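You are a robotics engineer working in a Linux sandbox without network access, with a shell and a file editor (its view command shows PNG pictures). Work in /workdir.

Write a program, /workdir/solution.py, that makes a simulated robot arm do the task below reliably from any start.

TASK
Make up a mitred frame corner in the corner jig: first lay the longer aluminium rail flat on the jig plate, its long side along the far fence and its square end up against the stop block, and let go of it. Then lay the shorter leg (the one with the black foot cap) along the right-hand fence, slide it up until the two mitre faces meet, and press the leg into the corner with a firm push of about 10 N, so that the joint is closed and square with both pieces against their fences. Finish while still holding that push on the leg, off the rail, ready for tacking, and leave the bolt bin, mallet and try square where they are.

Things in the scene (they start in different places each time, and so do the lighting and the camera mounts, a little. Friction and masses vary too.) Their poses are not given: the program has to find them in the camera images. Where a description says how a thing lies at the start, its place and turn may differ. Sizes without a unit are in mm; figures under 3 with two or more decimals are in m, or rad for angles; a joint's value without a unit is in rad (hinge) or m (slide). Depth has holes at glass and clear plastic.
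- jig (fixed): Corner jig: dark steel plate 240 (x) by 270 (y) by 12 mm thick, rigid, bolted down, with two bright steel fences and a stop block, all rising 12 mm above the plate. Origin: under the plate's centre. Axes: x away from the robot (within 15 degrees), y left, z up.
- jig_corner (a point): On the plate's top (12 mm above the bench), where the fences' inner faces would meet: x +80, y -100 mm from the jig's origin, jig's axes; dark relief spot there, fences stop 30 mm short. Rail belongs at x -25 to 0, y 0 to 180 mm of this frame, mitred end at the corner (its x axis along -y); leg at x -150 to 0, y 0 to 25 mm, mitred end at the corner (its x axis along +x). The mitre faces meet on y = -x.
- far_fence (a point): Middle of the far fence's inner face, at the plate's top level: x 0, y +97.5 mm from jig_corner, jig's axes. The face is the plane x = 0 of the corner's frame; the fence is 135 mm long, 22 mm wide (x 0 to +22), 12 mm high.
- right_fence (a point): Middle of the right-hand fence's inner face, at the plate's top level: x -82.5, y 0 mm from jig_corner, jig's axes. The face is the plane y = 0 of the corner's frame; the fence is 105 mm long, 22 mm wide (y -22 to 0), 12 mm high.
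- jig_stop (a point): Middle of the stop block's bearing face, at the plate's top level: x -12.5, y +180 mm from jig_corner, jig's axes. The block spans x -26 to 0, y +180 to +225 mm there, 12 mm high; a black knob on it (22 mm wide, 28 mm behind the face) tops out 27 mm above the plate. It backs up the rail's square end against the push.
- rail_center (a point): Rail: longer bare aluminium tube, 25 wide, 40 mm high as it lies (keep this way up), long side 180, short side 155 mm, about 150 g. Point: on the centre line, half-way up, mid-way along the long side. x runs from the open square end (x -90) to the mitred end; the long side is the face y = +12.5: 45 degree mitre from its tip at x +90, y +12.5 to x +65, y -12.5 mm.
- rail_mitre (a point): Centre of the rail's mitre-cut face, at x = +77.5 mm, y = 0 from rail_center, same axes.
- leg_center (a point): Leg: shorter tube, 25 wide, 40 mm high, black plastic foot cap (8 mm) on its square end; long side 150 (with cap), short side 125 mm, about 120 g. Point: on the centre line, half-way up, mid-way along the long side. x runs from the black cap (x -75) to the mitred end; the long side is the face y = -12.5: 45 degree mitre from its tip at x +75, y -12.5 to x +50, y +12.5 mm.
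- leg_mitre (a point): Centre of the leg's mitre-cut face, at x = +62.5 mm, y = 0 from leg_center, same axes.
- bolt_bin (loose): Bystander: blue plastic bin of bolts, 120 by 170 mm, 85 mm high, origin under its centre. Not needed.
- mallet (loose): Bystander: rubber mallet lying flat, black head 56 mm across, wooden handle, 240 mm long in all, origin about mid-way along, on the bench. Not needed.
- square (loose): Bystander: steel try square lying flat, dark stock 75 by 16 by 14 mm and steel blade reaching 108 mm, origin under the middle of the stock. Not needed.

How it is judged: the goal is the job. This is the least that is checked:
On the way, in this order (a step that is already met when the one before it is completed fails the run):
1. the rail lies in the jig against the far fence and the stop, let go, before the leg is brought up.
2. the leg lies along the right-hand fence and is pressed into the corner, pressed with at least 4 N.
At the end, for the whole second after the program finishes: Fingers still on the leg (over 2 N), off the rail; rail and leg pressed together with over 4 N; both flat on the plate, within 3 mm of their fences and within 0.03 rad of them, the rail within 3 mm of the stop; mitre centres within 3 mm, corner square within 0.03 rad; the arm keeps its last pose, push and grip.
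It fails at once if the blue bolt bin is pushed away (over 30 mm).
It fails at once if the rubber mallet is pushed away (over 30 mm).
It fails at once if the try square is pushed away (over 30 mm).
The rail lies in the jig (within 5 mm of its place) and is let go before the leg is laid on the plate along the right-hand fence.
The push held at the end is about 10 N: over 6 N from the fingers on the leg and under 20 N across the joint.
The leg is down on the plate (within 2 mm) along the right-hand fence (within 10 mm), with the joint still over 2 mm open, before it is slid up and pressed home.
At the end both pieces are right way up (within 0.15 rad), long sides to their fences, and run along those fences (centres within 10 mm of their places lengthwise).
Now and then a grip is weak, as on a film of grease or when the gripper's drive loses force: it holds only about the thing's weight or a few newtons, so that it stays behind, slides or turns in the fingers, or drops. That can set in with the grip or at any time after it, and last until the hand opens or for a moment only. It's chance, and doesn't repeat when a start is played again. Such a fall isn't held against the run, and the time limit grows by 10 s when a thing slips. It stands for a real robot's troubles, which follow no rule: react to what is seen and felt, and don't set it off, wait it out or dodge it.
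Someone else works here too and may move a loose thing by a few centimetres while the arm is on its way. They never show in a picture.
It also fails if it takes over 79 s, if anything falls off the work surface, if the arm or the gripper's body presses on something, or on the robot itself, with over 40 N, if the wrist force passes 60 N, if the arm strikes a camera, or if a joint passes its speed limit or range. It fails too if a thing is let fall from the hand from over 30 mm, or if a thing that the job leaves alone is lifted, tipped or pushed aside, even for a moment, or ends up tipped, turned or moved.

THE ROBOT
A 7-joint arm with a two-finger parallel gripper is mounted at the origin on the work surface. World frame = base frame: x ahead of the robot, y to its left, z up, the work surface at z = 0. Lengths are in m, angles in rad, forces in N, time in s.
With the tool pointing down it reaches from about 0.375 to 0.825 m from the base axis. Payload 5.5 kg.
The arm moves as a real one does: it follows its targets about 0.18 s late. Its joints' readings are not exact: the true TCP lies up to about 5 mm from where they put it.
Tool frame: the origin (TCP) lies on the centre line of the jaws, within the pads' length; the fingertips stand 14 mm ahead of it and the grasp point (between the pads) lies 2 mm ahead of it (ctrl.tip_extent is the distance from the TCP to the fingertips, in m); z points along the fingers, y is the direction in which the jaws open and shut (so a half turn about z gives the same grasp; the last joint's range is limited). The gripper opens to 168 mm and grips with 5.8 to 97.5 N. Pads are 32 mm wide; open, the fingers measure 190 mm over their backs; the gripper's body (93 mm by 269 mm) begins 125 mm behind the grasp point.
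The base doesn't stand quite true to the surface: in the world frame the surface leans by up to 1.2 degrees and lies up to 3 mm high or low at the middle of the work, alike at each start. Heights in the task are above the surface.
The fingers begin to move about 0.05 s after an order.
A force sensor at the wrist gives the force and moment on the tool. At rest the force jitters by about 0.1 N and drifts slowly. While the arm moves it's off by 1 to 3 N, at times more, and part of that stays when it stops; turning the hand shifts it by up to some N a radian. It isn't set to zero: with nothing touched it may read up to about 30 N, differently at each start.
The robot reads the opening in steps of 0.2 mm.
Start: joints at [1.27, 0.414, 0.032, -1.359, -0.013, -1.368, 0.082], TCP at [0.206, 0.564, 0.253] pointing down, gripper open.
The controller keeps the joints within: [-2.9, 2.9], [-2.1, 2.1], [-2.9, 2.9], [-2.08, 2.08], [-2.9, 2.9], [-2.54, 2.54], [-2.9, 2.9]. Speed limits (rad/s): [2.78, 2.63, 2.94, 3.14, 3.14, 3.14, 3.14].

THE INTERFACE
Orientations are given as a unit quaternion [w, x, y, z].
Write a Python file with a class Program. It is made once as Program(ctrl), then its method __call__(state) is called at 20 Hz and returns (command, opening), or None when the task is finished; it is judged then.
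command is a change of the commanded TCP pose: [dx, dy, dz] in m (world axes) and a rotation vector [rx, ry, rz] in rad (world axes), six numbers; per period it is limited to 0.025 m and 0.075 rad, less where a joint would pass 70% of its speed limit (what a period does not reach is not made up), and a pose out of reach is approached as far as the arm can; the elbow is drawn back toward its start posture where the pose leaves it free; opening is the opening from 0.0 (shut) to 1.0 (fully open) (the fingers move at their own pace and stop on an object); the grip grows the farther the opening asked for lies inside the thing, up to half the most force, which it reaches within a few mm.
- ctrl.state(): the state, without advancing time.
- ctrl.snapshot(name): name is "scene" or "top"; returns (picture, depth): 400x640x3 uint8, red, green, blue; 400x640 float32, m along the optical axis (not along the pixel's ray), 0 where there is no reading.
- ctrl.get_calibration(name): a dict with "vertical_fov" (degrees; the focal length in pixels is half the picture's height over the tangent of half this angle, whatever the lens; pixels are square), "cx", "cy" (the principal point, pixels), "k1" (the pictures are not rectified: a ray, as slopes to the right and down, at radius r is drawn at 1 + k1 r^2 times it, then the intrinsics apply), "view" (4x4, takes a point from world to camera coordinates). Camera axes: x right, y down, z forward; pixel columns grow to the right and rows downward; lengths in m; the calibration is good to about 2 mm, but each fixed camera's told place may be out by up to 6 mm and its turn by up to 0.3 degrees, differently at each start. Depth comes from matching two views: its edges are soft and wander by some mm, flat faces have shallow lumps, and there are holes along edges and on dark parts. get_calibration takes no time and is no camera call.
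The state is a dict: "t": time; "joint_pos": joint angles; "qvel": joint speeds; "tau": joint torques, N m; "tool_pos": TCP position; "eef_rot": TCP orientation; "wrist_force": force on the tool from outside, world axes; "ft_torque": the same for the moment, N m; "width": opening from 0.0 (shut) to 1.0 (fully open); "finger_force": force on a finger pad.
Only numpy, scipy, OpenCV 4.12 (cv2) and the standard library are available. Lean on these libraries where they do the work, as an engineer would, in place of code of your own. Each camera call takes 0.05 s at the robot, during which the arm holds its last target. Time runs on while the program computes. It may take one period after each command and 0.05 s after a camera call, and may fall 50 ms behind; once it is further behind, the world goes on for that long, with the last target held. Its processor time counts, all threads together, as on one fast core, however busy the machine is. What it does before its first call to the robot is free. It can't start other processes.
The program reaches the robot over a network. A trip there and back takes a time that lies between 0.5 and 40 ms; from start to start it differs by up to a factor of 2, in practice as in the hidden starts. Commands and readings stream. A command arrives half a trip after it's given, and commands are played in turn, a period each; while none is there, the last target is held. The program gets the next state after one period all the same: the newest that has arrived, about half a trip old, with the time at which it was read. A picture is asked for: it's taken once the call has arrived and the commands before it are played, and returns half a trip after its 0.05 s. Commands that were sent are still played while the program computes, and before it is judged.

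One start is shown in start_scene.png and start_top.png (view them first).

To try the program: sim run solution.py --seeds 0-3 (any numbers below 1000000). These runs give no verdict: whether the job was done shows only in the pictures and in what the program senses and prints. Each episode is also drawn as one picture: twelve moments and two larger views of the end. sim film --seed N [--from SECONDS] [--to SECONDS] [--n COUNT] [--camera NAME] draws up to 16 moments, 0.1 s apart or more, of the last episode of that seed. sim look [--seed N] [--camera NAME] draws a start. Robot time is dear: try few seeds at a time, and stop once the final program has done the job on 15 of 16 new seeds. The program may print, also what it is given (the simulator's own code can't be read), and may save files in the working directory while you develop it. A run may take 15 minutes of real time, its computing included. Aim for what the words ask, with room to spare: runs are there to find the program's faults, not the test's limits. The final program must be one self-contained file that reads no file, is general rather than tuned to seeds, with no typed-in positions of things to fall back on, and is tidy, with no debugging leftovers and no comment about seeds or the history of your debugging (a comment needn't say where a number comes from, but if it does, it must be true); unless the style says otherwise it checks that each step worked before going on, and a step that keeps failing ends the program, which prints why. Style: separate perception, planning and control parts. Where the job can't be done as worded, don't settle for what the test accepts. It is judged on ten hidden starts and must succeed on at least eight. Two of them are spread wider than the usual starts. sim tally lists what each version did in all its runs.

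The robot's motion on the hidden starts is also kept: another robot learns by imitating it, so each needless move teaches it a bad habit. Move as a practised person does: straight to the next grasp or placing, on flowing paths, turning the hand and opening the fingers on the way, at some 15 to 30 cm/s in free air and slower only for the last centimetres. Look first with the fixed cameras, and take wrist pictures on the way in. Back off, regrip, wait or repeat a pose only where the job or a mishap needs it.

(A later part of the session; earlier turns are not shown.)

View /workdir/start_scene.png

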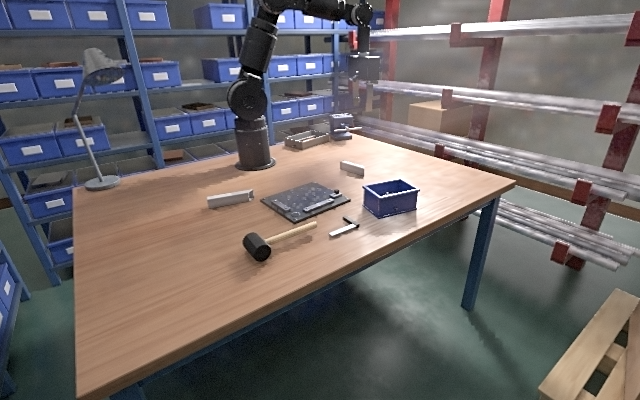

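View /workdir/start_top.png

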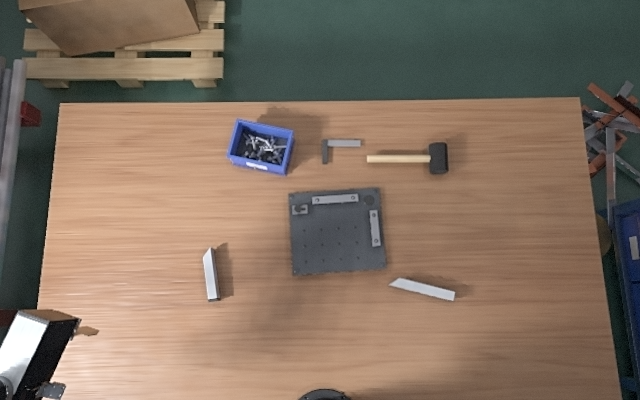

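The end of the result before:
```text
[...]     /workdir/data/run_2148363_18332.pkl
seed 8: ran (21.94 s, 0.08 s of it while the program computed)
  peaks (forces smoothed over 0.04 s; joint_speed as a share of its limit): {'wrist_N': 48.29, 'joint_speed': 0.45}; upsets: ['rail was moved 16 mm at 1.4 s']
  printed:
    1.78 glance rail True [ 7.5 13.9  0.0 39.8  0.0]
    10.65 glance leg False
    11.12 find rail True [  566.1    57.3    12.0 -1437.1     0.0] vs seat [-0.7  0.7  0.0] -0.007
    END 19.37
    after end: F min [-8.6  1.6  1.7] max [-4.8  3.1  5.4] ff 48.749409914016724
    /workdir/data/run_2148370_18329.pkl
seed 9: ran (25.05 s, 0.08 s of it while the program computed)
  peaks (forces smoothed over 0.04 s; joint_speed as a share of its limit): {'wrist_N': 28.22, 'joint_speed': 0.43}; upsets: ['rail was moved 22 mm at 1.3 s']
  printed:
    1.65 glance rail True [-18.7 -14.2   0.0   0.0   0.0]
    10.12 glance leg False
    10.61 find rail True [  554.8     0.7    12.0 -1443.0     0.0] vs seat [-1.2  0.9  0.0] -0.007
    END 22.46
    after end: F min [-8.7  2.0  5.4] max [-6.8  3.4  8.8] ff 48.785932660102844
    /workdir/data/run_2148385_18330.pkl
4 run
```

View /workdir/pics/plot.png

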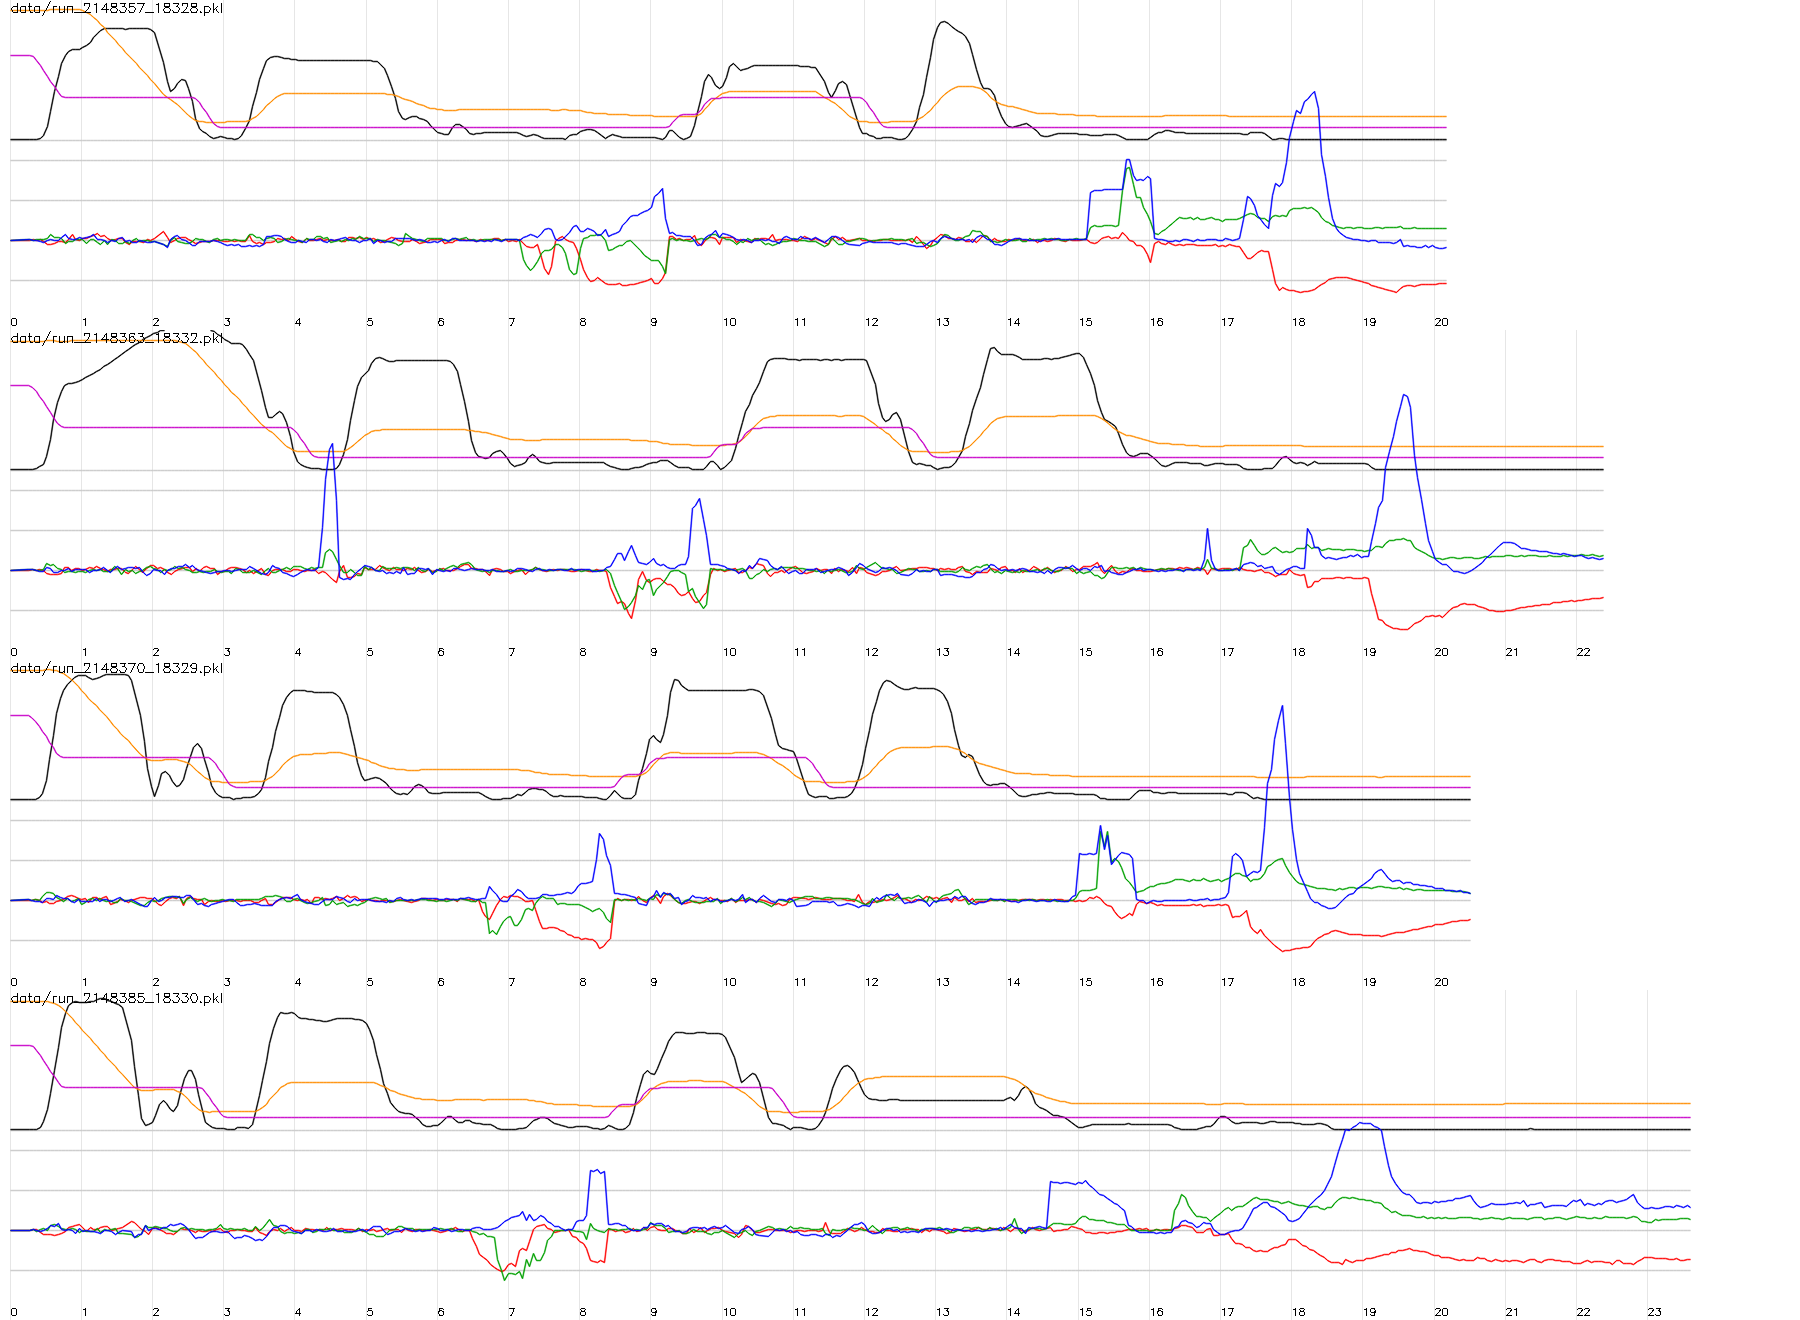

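```bash
cd /workdir; cat > pl2.py <<'E'
import pickle,sys,numpy as np
e=pickle.load(open(sys.argv[1],'rb')); t0,t1=map(float,sys.argv[2:4]); step=int(sys.argv[4]) if len(sys.argv)>4 else 1
j=e['jig']; c,s=np.cos(j[3]),np.sin(j[3]); R=np.array([[c,-s,0],[s,c,0],[0,0,1]])
f=lambda v,k=1:' '.join('%.*f'%(k,x) for x in v)
L=[l for l in e['log'] if t0<=l['t']<=t1]
for l in L[::step]:
    print('%.2f'%l['t'],'T',f((l['target'][:3]-j[:3])@R*1e3),'|P',f((l['pose'][:3]-j[:3])@R*1e3,2),'%.1f'%(l['pose'][4]*1e3),'|F',f(l['F']@R),'|M',f((l['M']-L[0]['M'])@R,2),'| %.0f'%l['ff'], '|q',f((l['q']-L[-1]['q'])*1e3))
E
python3 pl2.py data/run_2148370* 16.9 20.6; echo;  python3 pl2.py data/run_2148385* 16.6 23.7 3;
```

```text
16.92 T -82.5 12.0 33.8 |P -86.37 12.49 34.69 -1.0 |F -1.5 4.9 0.1 |M 0.00 0.00 0.00 | 6 |q 46.7 -1.4 -63.9 -14.4 43.1 15.2 -39.6
16.97 T -81.7 12.0 33.6 |P -85.51 12.49 34.57 -1.0 |F -1.2 5.0 0.1 |M 0.02 0.00 -0.01 | 6 |q 45.5 -0.3 -62.3 -12.7 42.3 14.7 -38.7
17.02 T -80.8 12.0 33.5 |P -84.66 12.47 34.46 -1.0 |F -1.3 4.6 0.3 |M 0.02 0.01 -0.00 | 6 |q 44.3 0.7 -60.7 -10.9 41.4 14.1 -37.7
17.07 T -80.0 12.0 33.3 |P -83.80 12.49 34.34 -1.1 |F -1.2 5.1 0.5 |M 0.00 0.01 -0.00 | 6 |q 43.1 1.8 -59.0 -9.2 40.6 13.6 -36.8
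17.12 T -79.1 12.0 33.2 |P -82.98 12.50 34.21 -1.0 |F -1.4 5.5 1.9 |M 0.07 0.16 -0.02 | 6 |q 41.9 2.8 -57.4 -7.4 39.7 13.0 -35.8
17.17 T -78.3 12.1 33.6 |P -82.38 12.51 34.17 -0.4 |F -4.4 6.2 11.0 |M 0.31 0.78 -0.03 | 6 |q 40.8 3.8 -55.8 -5.6 38.8 11.7 -34.8
17.22 T -77.4 12.1 33.6 |P -81.55 12.51 34.17 -0.3 |F -4.1 6.7 11.7 |M 0.44 0.80 -0.02 | 6 |q 39.6 4.7 -54.2 -3.7 37.9 10.8 -33.9
17.27 T -76.6 12.1 33.7 |P -80.59 12.51 34.14 -0.6 |F -4.1 6.6 10.8 |M 0.37 0.72 -0.04 | 6 |q 38.4 5.6 -52.6 -1.9 37.1 10.3 -32.8
17.32 T -75.7 12.1 33.7 |P -79.74 12.51 34.14 -0.6 |F -3.7 6.2 9.9 |M 0.35 0.70 -0.04 | 6 |q 37.3 6.5 -51.0 -0.1 36.1 9.5 -31.8
17.37 T -74.9 12.1 33.7 |P -78.82 12.52 34.15 -0.8 |F -2.7 5.8 5.9 |M 0.22 0.44 -0.04 | 6 |q 36.1 7.3 -49.4 1.7 35.2 8.8 -30.7
17.42 T -76.1 12.1 33.7 |P -78.20 12.51 34.15 -0.3 |F -6.5 4.7 6.5 |M -0.07 1.56 -0.05 | 6 |q 35.0 8.1 -47.8 3.5 34.1 7.6 -29.7
17.47 T -76.1 12.1 33.7 |P -78.07 12.51 34.07 1.1 |F -7.7 5.0 7.1 |M 0.03 1.69 -0.05 | 6 |q 33.8 8.9 -46.2 4.9 33.0 5.7 -28.6
17.52 T -76.0 12.1 33.8 |P -77.79 12.50 33.97 2.0 |F -8.3 5.2 6.8 |M 0.07 1.84 -0.04 | 6 |q 32.6 9.7 -44.7 6.3 32.0 4.4 -27.6
17.57 T -76.0 12.1 33.8 |P -77.50 12.51 33.85 2.3 |F -7.5 5.3 7.5 |M 0.11 1.70 -0.04 | 6 |q 31.6 10.1 -43.4 6.9 31.2 4.1 -26.8
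17.62 T -76.0 12.1 33.9 |P -77.44 12.49 33.79 2.5 |F -8.8 6.7 18.2 |M 0.44 1.98 -0.09 | 49 |q 30.7 10.1 -42.2 6.9 30.3 3.9 -26.0
17.67 T -76.0 12.2 34.1 |P -77.43 12.48 33.79 2.8 |F -9.7 8.5 29.2 |M 0.87 2.20 -0.09 | 49 |q 30.0 10.0 -41.2 7.0 29.6 3.5 -25.4
17.72 T -76.0 12.2 34.3 |P -77.44 12.46 33.78 3.3 |F -10.7 8.8 32.7 |M 1.00 2.42 -0.11 | 49 |q 29.3 10.0 -40.2 7.2 28.8 3.0 -24.7
17.77 T -76.0 12.3 34.5 |P -77.43 12.48 33.77 3.6 |F -11.4 9.7 40.0 |M 1.24 2.61 -0.11 | 49 |q 28.7 10.0 -39.3 7.3 28.0 2.6 -24.0
17.82 T -76.0 12.4 34.8 |P -77.44 12.46 33.76 4.1 |F -12.1 10.2 44.8 |M 1.35 2.75 -0.14 | 49 |q 28.0 10.0 -38.3 7.4 27.2 2.2 -23.3
17.87 T -76.1 12.5 35.1 |P -77.42 12.48 33.76 4.4 |F -12.8 10.4 48.7 |M 1.44 2.82 -0.15 | 49 |q 27.4 10.0 -37.4 7.6 26.4 1.7 -22.6
17.92 T -76.1 12.5 35.4 |P -77.42 12.49 33.77 4.7 |F -12.5 8.5 39.2 |M 1.06 2.75 -0.13 | 49 |q 26.8 9.8 -36.4 7.5 25.6 1.5 -21.8
17.97 T -76.1 12.6 35.6 |P -77.42 12.49 33.79 4.9 |F -12.6 6.9 25.7 |M 0.56 2.70 -0.11 | 49 |q 26.2 9.6 -35.5 7.5 24.8 1.3 -21.1
18.02 T -76.2 12.6 35.7 |P -77.42 12.48 33.81 5.1 |F -12.3 5.8 17.6 |M 0.24 2.59 -0.11 | 49 |q 25.5 9.4 -34.5 7.4 24.0 1.0 -20.3
18.07 T -76.2 12.6 35.7 |P -77.39 12.49 33.83 5.2 |F -12.1 4.7 10.2 |M -0.03 2.50 -0.10 | 49 |q 24.9 9.3 -33.6 7.4 23.3 0.8 -19.6
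18.12 T -76.2 12.6 35.7 |P -77.36 12.48 33.88 5.4 |F -12.0 4.0 6.7 |M -0.15 2.51 -0.09 | 49 |q 24.3 9.0 -32.7 7.4 22.5 0.6 -18.9
18.17 T -76.3 12.6 35.7 |P -77.32 12.48 33.97 5.5 |F -11.8 4.0 4.4 |M -0.21 2.62 -0.09 | 49 |q 23.6 8.8 -31.8 7.4 21.8 0.3 -18.2
18.22 T -76.3 12.6 35.7 |P -77.29 12.49 34.07 5.6 |F -11.8 3.6 2.0 |M -0.29 2.80 -0.10 | 49 |q 23.0 8.4 -30.9 7.4 21.2 -0.0 -17.7
18.27 T -76.3 12.6 35.7 |P -77.27 12.48 34.14 5.6 |F -11.6 3.4 0.3 |M -0.32 2.84 -0.09 | 49 |q 22.3 8.1 -30.0 7.3 20.5 -0.2 -17.1
18.32 T -76.3 12.6 35.7 |P -77.27 12.48 34.14 5.6 |F -10.3 3.1 -0.7 |M -0.40 2.43 -0.09 | 49 |q 21.6 7.8 -29.1 7.0 19.9 -0.2 -16.6
18.37 T -76.3 12.6 35.7 |P -77.26 12.49 34.17 5.7 |F -9.6 3.0 -0.6 |M -0.43 2.36 -0.08 | 49 |q 21.0 7.6 -28.2 6.8 19.2 -0.2 -16.0
18.42 T -76.3 12.6 35.6 |P -77.24 12.49 34.19 5.6 |F -9.1 2.8 -1.3 |M -0.47 2.25 -0.08 | 49 |q 20.4 7.3 -27.3 6.6 18.6 -0.2 -15.5
18.47 T -76.3 12.6 35.6 |P -77.26 12.47 34.21 5.7 |F -8.7 2.9 -1.7 |M -0.50 2.11 -0.08 | 49 |q 19.7 7.0 -26.4 6.3 18.0 -0.2 -15.0
18.52 T -76.3 12.6 35.6 |P -77.25 12.49 34.22 5.7 |F -8.4 2.6 -2.1 |M -0.54 2.01 -0.09 | 49 |q 19.1 6.7 -25.6 6.1 17.4 -0.1 -14.5
18.57 T -76.2 12.6 35.5 |P -77.26 12.47 34.21 5.7 |F -7.9 2.7 -2.2 |M -0.57 1.93 -0.08 | 49 |q 18.4 6.5 -24.7 5.9 16.8 -0.1 -14.0
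18.62 T -76.2 12.6 35.5 |P -77.26 12.48 34.22 5.8 |F -7.7 2.5 -1.8 |M -0.57 1.91 -0.08 | 49 |q 17.8 6.2 -23.9 5.7 16.2 -0.1 -13.6
18.67 T -76.2 12.6 35.4 |P -77.26 12.48 34.21 5.8 |F -7.9 2.8 -1.0 |M -0.55 1.93 -0.08 | 49 |q 17.2 6.0 -23.1 5.5 15.7 -0.1 -13.1
18.72 T -76.1 12.6 35.4 |P -77.25 12.47 34.22 5.9 |F -8.1 2.7 -0.2 |M -0.53 1.98 -0.09 | 49 |q 16.6 5.8 -22.3 5.4 15.1 -0.1 -12.6
18.77 T -76.1 12.6 35.3 |P -77.24 12.47 34.22 5.9 |F -8.5 2.9 0.9 |M -0.50 2.06 -0.10 | 49 |q 16.0 5.6 -21.5 5.2 14.6 -0.2 -12.2
18.82 T -76.1 12.6 35.3 |P -77.26 12.49 34.20 6.0 |F -8.5 3.0 1.5 |M -0.49 2.08 -0.09 | 49 |q 15.5 5.4 -20.7 5.0 14.1 -0.2 -11.7
18.87 T -76.1 12.6 35.2 |P -77.26 12.49 34.18 6.0 |F -8.6 3.1 1.7 |M -0.49 2.03 -0.09 | 49 |q 14.9 5.3 -19.9 4.8 13.5 -0.2 -11.3
18.92 T -76.1 12.6 35.1 |P -77.27 12.48 34.16 6.1 |F -8.6 3.0 2.6 |M -0.48 2.03 -0.08 | 49 |q 14.3 5.1 -19.2 4.7 13.0 -0.2 -10.9
18.97 T -76.1 12.6 35.0 |P -77.26 12.49 34.14 6.2 |F -8.6 3.1 3.3 |M -0.46 2.00 -0.09 | 49 |q 13.7 5.0 -18.4 4.5 12.5 -0.1 -10.5
19.02 T -76.0 12.6 34.9 |P -77.27 12.48 34.11 6.3 |F -8.8 3.0 4.0 |M -0.45 1.97 -0.09 | 49 |q 13.2 4.8 -17.7 4.4 12.0 -0.2 -10.0
19.07 T -76.0 12.6 34.8 |P -77.29 12.49 34.08 6.4 |F -8.9 3.0 4.6 |M -0.45 1.93 -0.08 | 49 |q 12.6 4.7 -16.9 4.2 11.6 -0.2 -9.6
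19.12 T -76.0 12.6 35.0 |P -77.28 12.48 34.06 6.4 |F -8.8 3.0 5.5 |M -0.44 1.88 -0.09 | 49 |q 12.1 4.5 -16.2 4.0 11.1 -0.1 -9.3
19.17 T -76.0 12.6 35.0 |P -77.30 12.48 34.03 6.5 |F -8.9 3.2 6.6 |M -0.42 1.82 -0.09 | 49 |q 11.6 4.4 -15.5 3.9 10.6 -0.1 -8.9
19.22 T -76.0 12.6 35.0 |P -77.31 12.48 34.00 6.6 |F -8.9 3.3 7.3 |M -0.41 1.80 -0.08 | 49 |q 11.0 4.3 -14.8 3.7 10.1 -0.2 -8.5
19.27 T -76.0 12.6 35.0 |P -77.31 12.47 33.99 6.7 |F -9.2 3.4 7.7 |M -0.37 1.89 -0.09 | 49 |q 10.5 4.1 -14.2 3.6 9.7 -0.2 -8.1
19.32 T -76.0 12.6 35.0 |P -77.29 12.47 34.01 6.6 |F -9.0 3.1 6.5 |M -0.43 1.78 -0.09 | 49 |q 10.0 3.9 -13.5 3.4 9.2 -0.1 -7.7
19.37 T -76.0 12.6 35.0 |P -77.29 12.48 34.01 6.7 |F -8.6 3.1 5.4 |M -0.49 1.64 -0.08 | 49 |q 9.5 3.7 -12.8 3.2 8.8 -0.1 -7.3
19.42 T -76.0 12.6 35.0 |P -77.30 12.49 34.02 6.7 |F -8.4 2.8 4.6 |M -0.51 1.58 -0.07 | 49 |q 9.0 3.5 -12.2 3.1 8.3 -0.1 -6.9
19.47 T -76.0 12.6 35.0 |P -77.29 12.49 34.01 6.7 |F -8.2 2.8 5.0 |M -0.52 1.57 -0.07 | 49 |q 8.6 3.4 -11.5 2.9 7.9 -0.1 -6.6
19.52 T -76.0 12.6 35.0 |P -77.28 12.48 34.02 6.7 |F -8.1 3.1 4.8 |M -0.54 1.57 -0.08 | 49 |q 8.1 3.2 -10.9 2.8 7.4 -0.1 -6.2
19.57 T -76.0 12.6 35.0 |P -77.30 12.47 34.02 6.8 |F -8.2 2.7 4.2 |M -0.53 1.51 -0.07 | 49 |q 7.6 3.0 -10.3 2.6 7.0 -0.1 -5.9
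19.62 T -76.0 12.6 35.0 |P -77.29 12.48 34.03 6.8 |F -7.8 2.8 4.5 |M -0.56 1.46 -0.08 | 49 |q 7.2 2.8 -9.7 2.5 6.6 -0.1 -5.5
19.67 T -76.0 12.6 35.0 |P -77.29 12.47 34.04 6.8 |F -7.6 2.5 4.3 |M -0.58 1.42 -0.08 | 49 |q 6.7 2.6 -9.1 2.3 6.2 -0.1 -5.2
19.72 T -76.0 12.6 35.0 |P -77.28 12.46 34.05 6.8 |F -7.4 2.5 4.0 |M -0.60 1.37 -0.08 | 49 |q 6.3 2.5 -8.5 2.2 5.8 -0.1 -4.8
19.77 T -76.0 12.6 35.0 |P -77.29 12.47 34.05 6.8 |F -7.3 2.6 3.9 |M -0.59 1.32 -0.06 | 49 |q 5.8 2.3 -7.9 2.0 5.4 -0.1 -4.5
19.82 T -76.0 12.6 35.0 |P -77.28 12.47 34.05 6.8 |F -7.0 2.6 3.7 |M -0.61 1.27 -0.08 | 49 |q 5.4 2.1 -7.3 1.9 5.0 -0.1 -4.1
19.87 T -76.0 12.6 35.0 |P -77.27 12.48 34.06 6.8 |F -6.8 2.5 3.6 |M -0.64 1.22 -0.08 | 49 |q 5.0 2.0 -6.7 1.7 4.6 -0.1 -3.8
19.92 T -76.0 12.6 35.0 |P -77.29 12.47 34.06 6.9 |F -6.6 2.5 3.4 |M -0.65 1.18 -0.08 | 49 |q 4.6 1.8 -6.2 1.6 4.2 -0.1 -3.5
19.97 T -76.0 12.6 35.0 |P -77.28 12.48 34.06 6.9 |F -6.6 2.3 3.3 |M -0.67 1.14 -0.08 | 49 |q 4.2 1.7 -5.6 1.4 3.8 -0.1 -3.2
20.02 T -76.0 12.6 35.0 |P -77.28 12.48 34.07 6.9 |F -6.2 2.4 2.8 |M -0.68 1.09 -0.08 | 49 |q 3.8 1.5 -5.0 1.3 3.4 -0.1 -2.9
20.07 T -76.0 12.6 35.0 |P -77.27 12.48 34.08 6.9 |F -6.1 2.3 3.0 |M -0.69 1.06 -0.06 | 49 |q 3.4 1.3 -4.5 1.2 3.1 -0.0 -2.6
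20.12 T -76.0 12.6 35.0 |P -77.27 12.48 34.09 6.9 |F -6.0 2.3 2.8 |M -0.72 1.02 -0.08 | 49 |q 3.0 1.2 -4.0 1.0 2.7 -0.0 -2.3
20.17 T -76.0 12.6 35.0 |P -77.28 12.48 34.09 7.0 |F -5.9 2.3 2.4 |M -0.72 0.96 -0.07 | 49 |q 2.6 1.0 -3.5 0.9 2.4 -0.0 -2.0
20.22 T -76.0 12.6 35.0 |P -77.29 12.47 34.09 7.0 |F -5.7 2.3 2.4 |M -0.74 0.95 -0.07 | 49 |q 2.2 0.9 -3.0 0.7 2.0 -0.0 -1.7
20.27 T -76.0 12.6 35.0 |P -77.28 12.47 34.10 7.0 |F -5.4 2.2 2.3 |M -0.74 0.90 -0.08 | 49 |q 1.8 0.7 -2.4 0.6 1.7 -0.0 -1.4
20.32 T -76.0 12.6 35.0 |P -77.27 12.48 34.11 7.0 |F -5.4 2.1 2.2 |M -0.75 0.86 -0.08 | 49 |q 1.4 0.6 -1.9 0.5 1.3 -0.0 -1.1
20.37 T -76.0 12.6 35.0 |P -77.28 12.47 34.11 7.0 |F -5.1 2.1 2.3 |M -0.76 0.83 -0.08 | 49 |q 1.1 0.4 -1.4 0.4 1.0 -0.0 -0.8
20.42 T -76.0 12.6 35.0 |P -77.27 12.48 34.11 7.0 |F -5.0 2.1 2.0 |M -0.77 0.80 -0.07 | 49 |q 0.7 0.3 -1.0 0.2 0.7 -0.0 -0.5
20.47 T -76.0 12.6 35.0 |P -77.28 12.47 34.12 7.0 |F -5.0 2.0 1.8 |M -0.78 0.77 -0.08 | 49 |q 0.4 0.1 -0.5 0.1 0.3 -0.0 -0.3
20.52 T -76.0 12.6 35.0 |P -77.27 12.47 34.12 7.0 |F -4.8 1.6 1.7 |M -0.79 0.75 -0.07 | 49 |q 0.0 0.0 0.0 0.0 0.0 0.0 0.0

16.61 T -105.5 7.9 39.7 |P -107.79 8.51 40.46 -1.3 |F 0.5 4.7 1.7 |M 0.00 0.00 0.00 | 7 |q 57.5 -16.6 -90.9 -61.0 60.6 21.6 -74.0
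16.76 T -102.9 7.9 39.3 |P -107.47 8.62 40.19 -2.3 |F -0.7 3.2 1.8 |M -0.30 0.22 0.01 | 6 |q 53.3 -18.3 -83.5 -61.8 54.1 22.2 -67.9
16.91 T -100.4 7.9 38.9 |P -106.65 8.65 39.38 -3.5 |F -1.4 2.8 0.2 |M -0.48 0.45 0.02 | 6 |q 47.8 -18.2 -75.4 -61.3 48.6 22.8 -62.2
17.06 T -97.8 7.9 38.5 |P -102.27 8.55 40.05 0.3 |F -1.2 5.1 -1.1 |M 0.15 0.38 -0.02 | 7 |q 42.6 -18.2 -67.5 -55.6 44.7 22.8 -56.8
17.21 T -95.3 7.9 38.0 |P -98.54 8.40 40.40 2.9 |F -3.3 5.6 -0.0 |M 0.33 0.92 -0.15 | 9 |q 38.0 -17.6 -60.3 -50.6 40.6 22.7 -51.6
17.36 T -92.7 7.9 37.5 |P -95.99 8.33 39.81 3.2 |F -4.3 6.5 1.7 |M 0.68 1.24 -0.20 | 10 |q 33.6 -15.5 -53.7 -46.6 37.3 22.7 -46.9
17.51 T -90.2 8.0 37.8 |P -93.11 8.33 39.32 3.9 |F -5.4 8.2 5.7 |M 1.07 1.75 -0.24 | 12 |q 29.6 -13.2 -47.5 -42.0 34.2 22.6 -42.6
17.66 T -87.6 8.1 37.8 |P -90.65 8.34 39.17 3.7 |F -5.4 7.7 6.8 |M 0.97 1.76 -0.24 | 12 |q 26.1 -11.1 -42.0 -37.1 30.9 20.8 -38.3
17.81 T -85.1 8.2 37.8 |P -87.65 8.30 39.44 4.7 |F -4.4 7.2 5.0 |M 0.78 1.35 -0.19 | 12 |q 23.2 -9.4 -37.1 -31.6 28.0 19.2 -34.2
17.96 T -82.5 8.3 37.8 |P -84.77 8.38 39.50 5.3 |F -2.4 7.1 2.5 |M 0.74 0.96 -0.09 | 11 |q 20.5 -7.3 -32.4 -26.2 25.5 17.5 -30.6
18.11 T -80.0 8.3 37.8 |P -82.08 8.40 39.51 5.5 |F -3.0 6.2 2.9 |M 0.51 1.05 -0.08 | 11 |q 18.0 -4.9 -28.1 -20.6 23.0 15.5 -27.1
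18.26 T -77.4 8.4 37.9 |P -79.88 8.30 39.57 4.9 |F -4.8 5.6 6.1 |M 0.42 1.48 -0.21 | 12 |q 15.5 -2.5 -24.5 -15.2 20.7 12.7 -23.4
18.41 T -76.9 8.4 37.9 |P -77.63 8.20 39.67 4.4 |F -6.3 5.4 8.7 |M 0.39 1.84 -0.33 | 14 |q 13.2 0.0 -21.1 -9.6 18.7 9.8 -20.0
18.56 T -76.8 8.4 38.1 |P -75.76 8.08 39.73 3.8 |F -8.2 5.6 13.4 |M 0.44 2.41 -0.45 | 15 |q 11.2 2.2 -18.2 -4.7 16.8 7.2 -17.2
18.71 T -76.8 8.5 38.4 |P -75.71 8.15 39.63 3.4 |F -8.5 8.0 22.7 |M 1.26 2.36 -0.82 | 49 |q 10.3 2.2 -16.8 -4.5 16.1 6.8 -15.1
18.86 T -76.7 8.6 38.9 |P -75.70 8.15 39.59 2.8 |F -8.0 8.0 25.7 |M 1.20 2.18 -0.82 | 49 |q 9.6 2.2 -15.6 -4.2 14.7 6.4 -13.8
19.01 T -76.6 8.7 39.3 |P -75.69 8.16 39.57 2.2 |F -7.6 7.7 26.7 |M 1.13 2.04 -0.81 | 49 |q 9.1 2.2 -14.5 -4.0 13.4 5.9 -12.5
19.16 T -76.5 8.8 39.8 |P -75.69 8.16 39.57 1.5 |F -7.0 7.0 26.0 |M 1.00 1.86 -0.83 | 49 |q 8.7 2.2 -13.5 -3.7 12.1 5.4 -11.2
19.31 T -76.3 8.9 40.2 |P -75.69 8.17 39.61 1.0 |F -6.0 5.7 20.8 |M 0.67 1.63 -0.82 | 49 |q 8.3 2.2 -12.6 -3.5 10.8 4.8 -10.0
19.46 T -76.1 8.9 40.4 |P -75.71 8.17 39.70 0.7 |F -5.5 4.5 11.5 |M 0.22 1.37 -0.80 | 49 |q 7.8 1.8 -11.7 -3.5 9.7 4.5 -8.9
19.61 T -75.8 8.9 40.5 |P -75.70 8.18 39.77 0.5 |F -4.8 3.7 9.0 |M 0.05 1.15 -0.79 | 49 |q 7.3 1.5 -10.8 -3.5 8.8 4.3 -8.0
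19.76 T -75.6 8.9 40.6 |P -75.70 8.19 39.81 0.1 |F -5.2 3.1 7.0 |M -0.08 1.24 -0.78 | 49 |q 6.7 1.3 -9.9 -3.4 8.0 3.8 -7.3
19.91 T -75.4 8.9 40.6 |P -75.69 8.18 39.81 -0.3 |F -5.7 2.9 6.8 |M -0.11 1.37 -0.79 | 49 |q 6.1 1.3 -9.1 -3.0 7.3 3.3 -6.6
20.06 T -75.2 8.9 40.7 |P -75.67 8.19 39.82 -0.7 |F -6.4 3.0 6.9 |M -0.13 1.53 -0.79 | 49 |q 5.5 1.3 -8.3 -2.8 6.6 2.8 -6.0
20.21 T -75.1 8.9 40.7 |P -75.65 8.18 39.82 -1.0 |F -7.0 2.9 7.5 |M -0.11 1.68 -0.79 | 49 |q 5.0 1.3 -7.6 -2.5 6.0 2.4 -5.4
20.36 T -75.0 8.9 40.8 |P -75.64 8.17 39.81 -1.4 |F -7.5 3.2 7.8 |M -0.11 1.79 -0.79 | 49 |q 4.6 1.3 -6.9 -2.3 5.4 2.0 -4.9
20.51 T -74.9 8.9 40.9 |P -75.64 8.16 39.80 -1.7 |F -7.7 3.1 8.5 |M -0.10 1.88 -0.80 | 49 |q 4.2 1.3 -6.4 -2.2 4.9 1.7 -4.5
20.66 T -74.8 8.9 40.9 |P -75.42 8.19 39.94 -1.3 |F -7.1 2.7 5.7 |M -0.24 1.65 -0.76 | 49 |q 3.8 1.0 -5.8 -2.0 4.5 1.7 -4.1
20.81 T -74.7 8.9 40.9 |P -75.34 8.18 39.97 -1.3 |F -8.0 3.0 6.5 |M -0.14 1.90 -0.77 | 49 |q 3.5 0.8 -5.2 -2.0 4.1 1.7 -3.7
20.96 T -74.6 8.9 41.0 |P -75.24 8.19 40.00 -1.4 |F -7.8 2.6 6.3 |M -0.19 1.78 -0.77 | 49 |q 3.1 0.8 -4.7 -1.8 3.7 1.5 -3.3
21.11 T -74.5 8.9 41.0 |P -75.15 8.18 40.02 -1.4 |F -7.7 2.9 6.6 |M -0.18 1.82 -0.77 | 49 |q 2.8 0.7 -4.3 -1.7 3.3 1.4 -3.0
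21.26 T -74.4 8.9 41.0 |P -75.14 8.17 40.02 -1.5 |F -8.1 3.0 7.3 |M -0.11 1.93 -0.76 | 49 |q 2.5 0.6 -3.8 -1.6 3.0 1.3 -2.7
21.41 T -74.3 8.9 41.1 |P -74.90 8.18 40.10 -1.3 |F -7.5 3.2 6.3 |M -0.16 1.77 -0.75 | 49 |q 2.3 0.6 -3.4 -1.3 2.7 1.2 -2.4
21.56 T -74.2 8.9 41.1 |P -74.85 8.18 40.12 -1.3 |F -7.5 2.7 5.6 |M -0.23 1.73 -0.75 | 49 |q 2.0 0.5 -3.1 -1.2 2.4 1.1 -2.1
21.71 T -74.1 8.9 41.1 |P -74.78 8.18 40.16 -1.4 |F -7.6 3.0 6.1 |M -0.22 1.77 -0.74 | 49 |q 1.8 0.5 -2.7 -1.0 2.1 0.8 -1.8
21.86 T -74.0 8.9 41.1 |P -74.76 8.18 40.16 -1.6 |F -7.9 2.7 6.0 |M -0.22 1.83 -0.76 | 49 |q 1.6 0.5 -2.4 -0.8 1.8 0.6 -1.6
22.01 T -73.9 8.9 41.2 |P -74.64 8.17 40.18 -1.5 |F -8.3 3.3 7.1 |M -0.13 1.96 -0.74 | 49 |q 1.3 0.5 -2.1 -0.7 1.6 0.6 -1.4
22.16 T -73.9 8.9 41.2 |P -74.60 8.17 40.21 -1.6 |F -7.7 2.9 6.5 |M -0.20 1.81 -0.74 | 49 |q 1.2 0.5 -1.8 -0.5 1.4 0.4 -1.1
22.31 T -73.8 8.9 41.3 |P -74.56 8.17 40.23 -1.7 |F -8.0 3.0 6.6 |M -0.23 1.86 -0.74 | 49 |q 1.0 0.5 -1.5 -0.3 1.2 0.2 -0.9
22.46 T -73.7 8.9 41.3 |P -74.46 8.17 40.25 -1.7 |F -8.2 3.1 7.3 |M -0.14 1.91 -0.72 | 49 |q 0.9 0.5 -1.3 -0.2 1.0 0.1 -0.9
22.61 T -73.7 8.9 41.3 |P -74.41 8.17 40.27 -1.7 |F -7.7 3.1 7.1 |M -0.17 1.78 -0.72 | 49 |q 0.7 0.5 -1.1 -0.0 0.8 -0.0 -0.6
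22.76 T -73.7 8.9 41.3 |P -74.38 8.17 40.27 -1.8 |F -8.5 3.2 8.3 |M -0.08 1.99 -0.72 | 49 |q 0.6 0.5 -0.9 0.0 0.7 -0.0 -0.6
22.91 T -73.7 8.9 41.3 |P -74.30 8.19 40.33 -1.6 |F -7.3 2.1 5.8 |M -0.40 1.61 -0.71 | 49 |q 0.5 0.3 -0.7 0.0 0.6 0.0 -0.4
23.06 T -73.7 8.9 41.3 |P -74.24 8.19 40.39 -1.4 |F -6.8 2.0 5.6 |M -0.42 1.48 -0.69 | 49 |q 0.3 0.2 -0.6 0.0 0.6 0.0 -0.4
23.21 T -73.7 8.9 41.3 |P -74.23 8.17 40.40 -1.5 |F -7.2 2.7 5.5 |M -0.29 1.62 -0.70 | 49 |q 0.2 0.1 -0.4 0.0 0.3 0.0 -0.2
23.36 T -73.7 8.9 41.3 |P -74.22 8.18 40.41 -1.5 |F -7.5 2.7 5.6 |M -0.28 1.66 -0.71 | 49 |q 0.2 0.1 -0.2 0.0 0.2 -0.0 -0.1
23.51 T -73.7 8.9 41.3 |P -74.20 8.18 40.42 -1.4 |F -7.6 2.9 5.7 |M -0.26 1.70 -0.72 | 49 |q 0.1 0.0 -0.1 0.0 0.1 -0.0 -0.1
```

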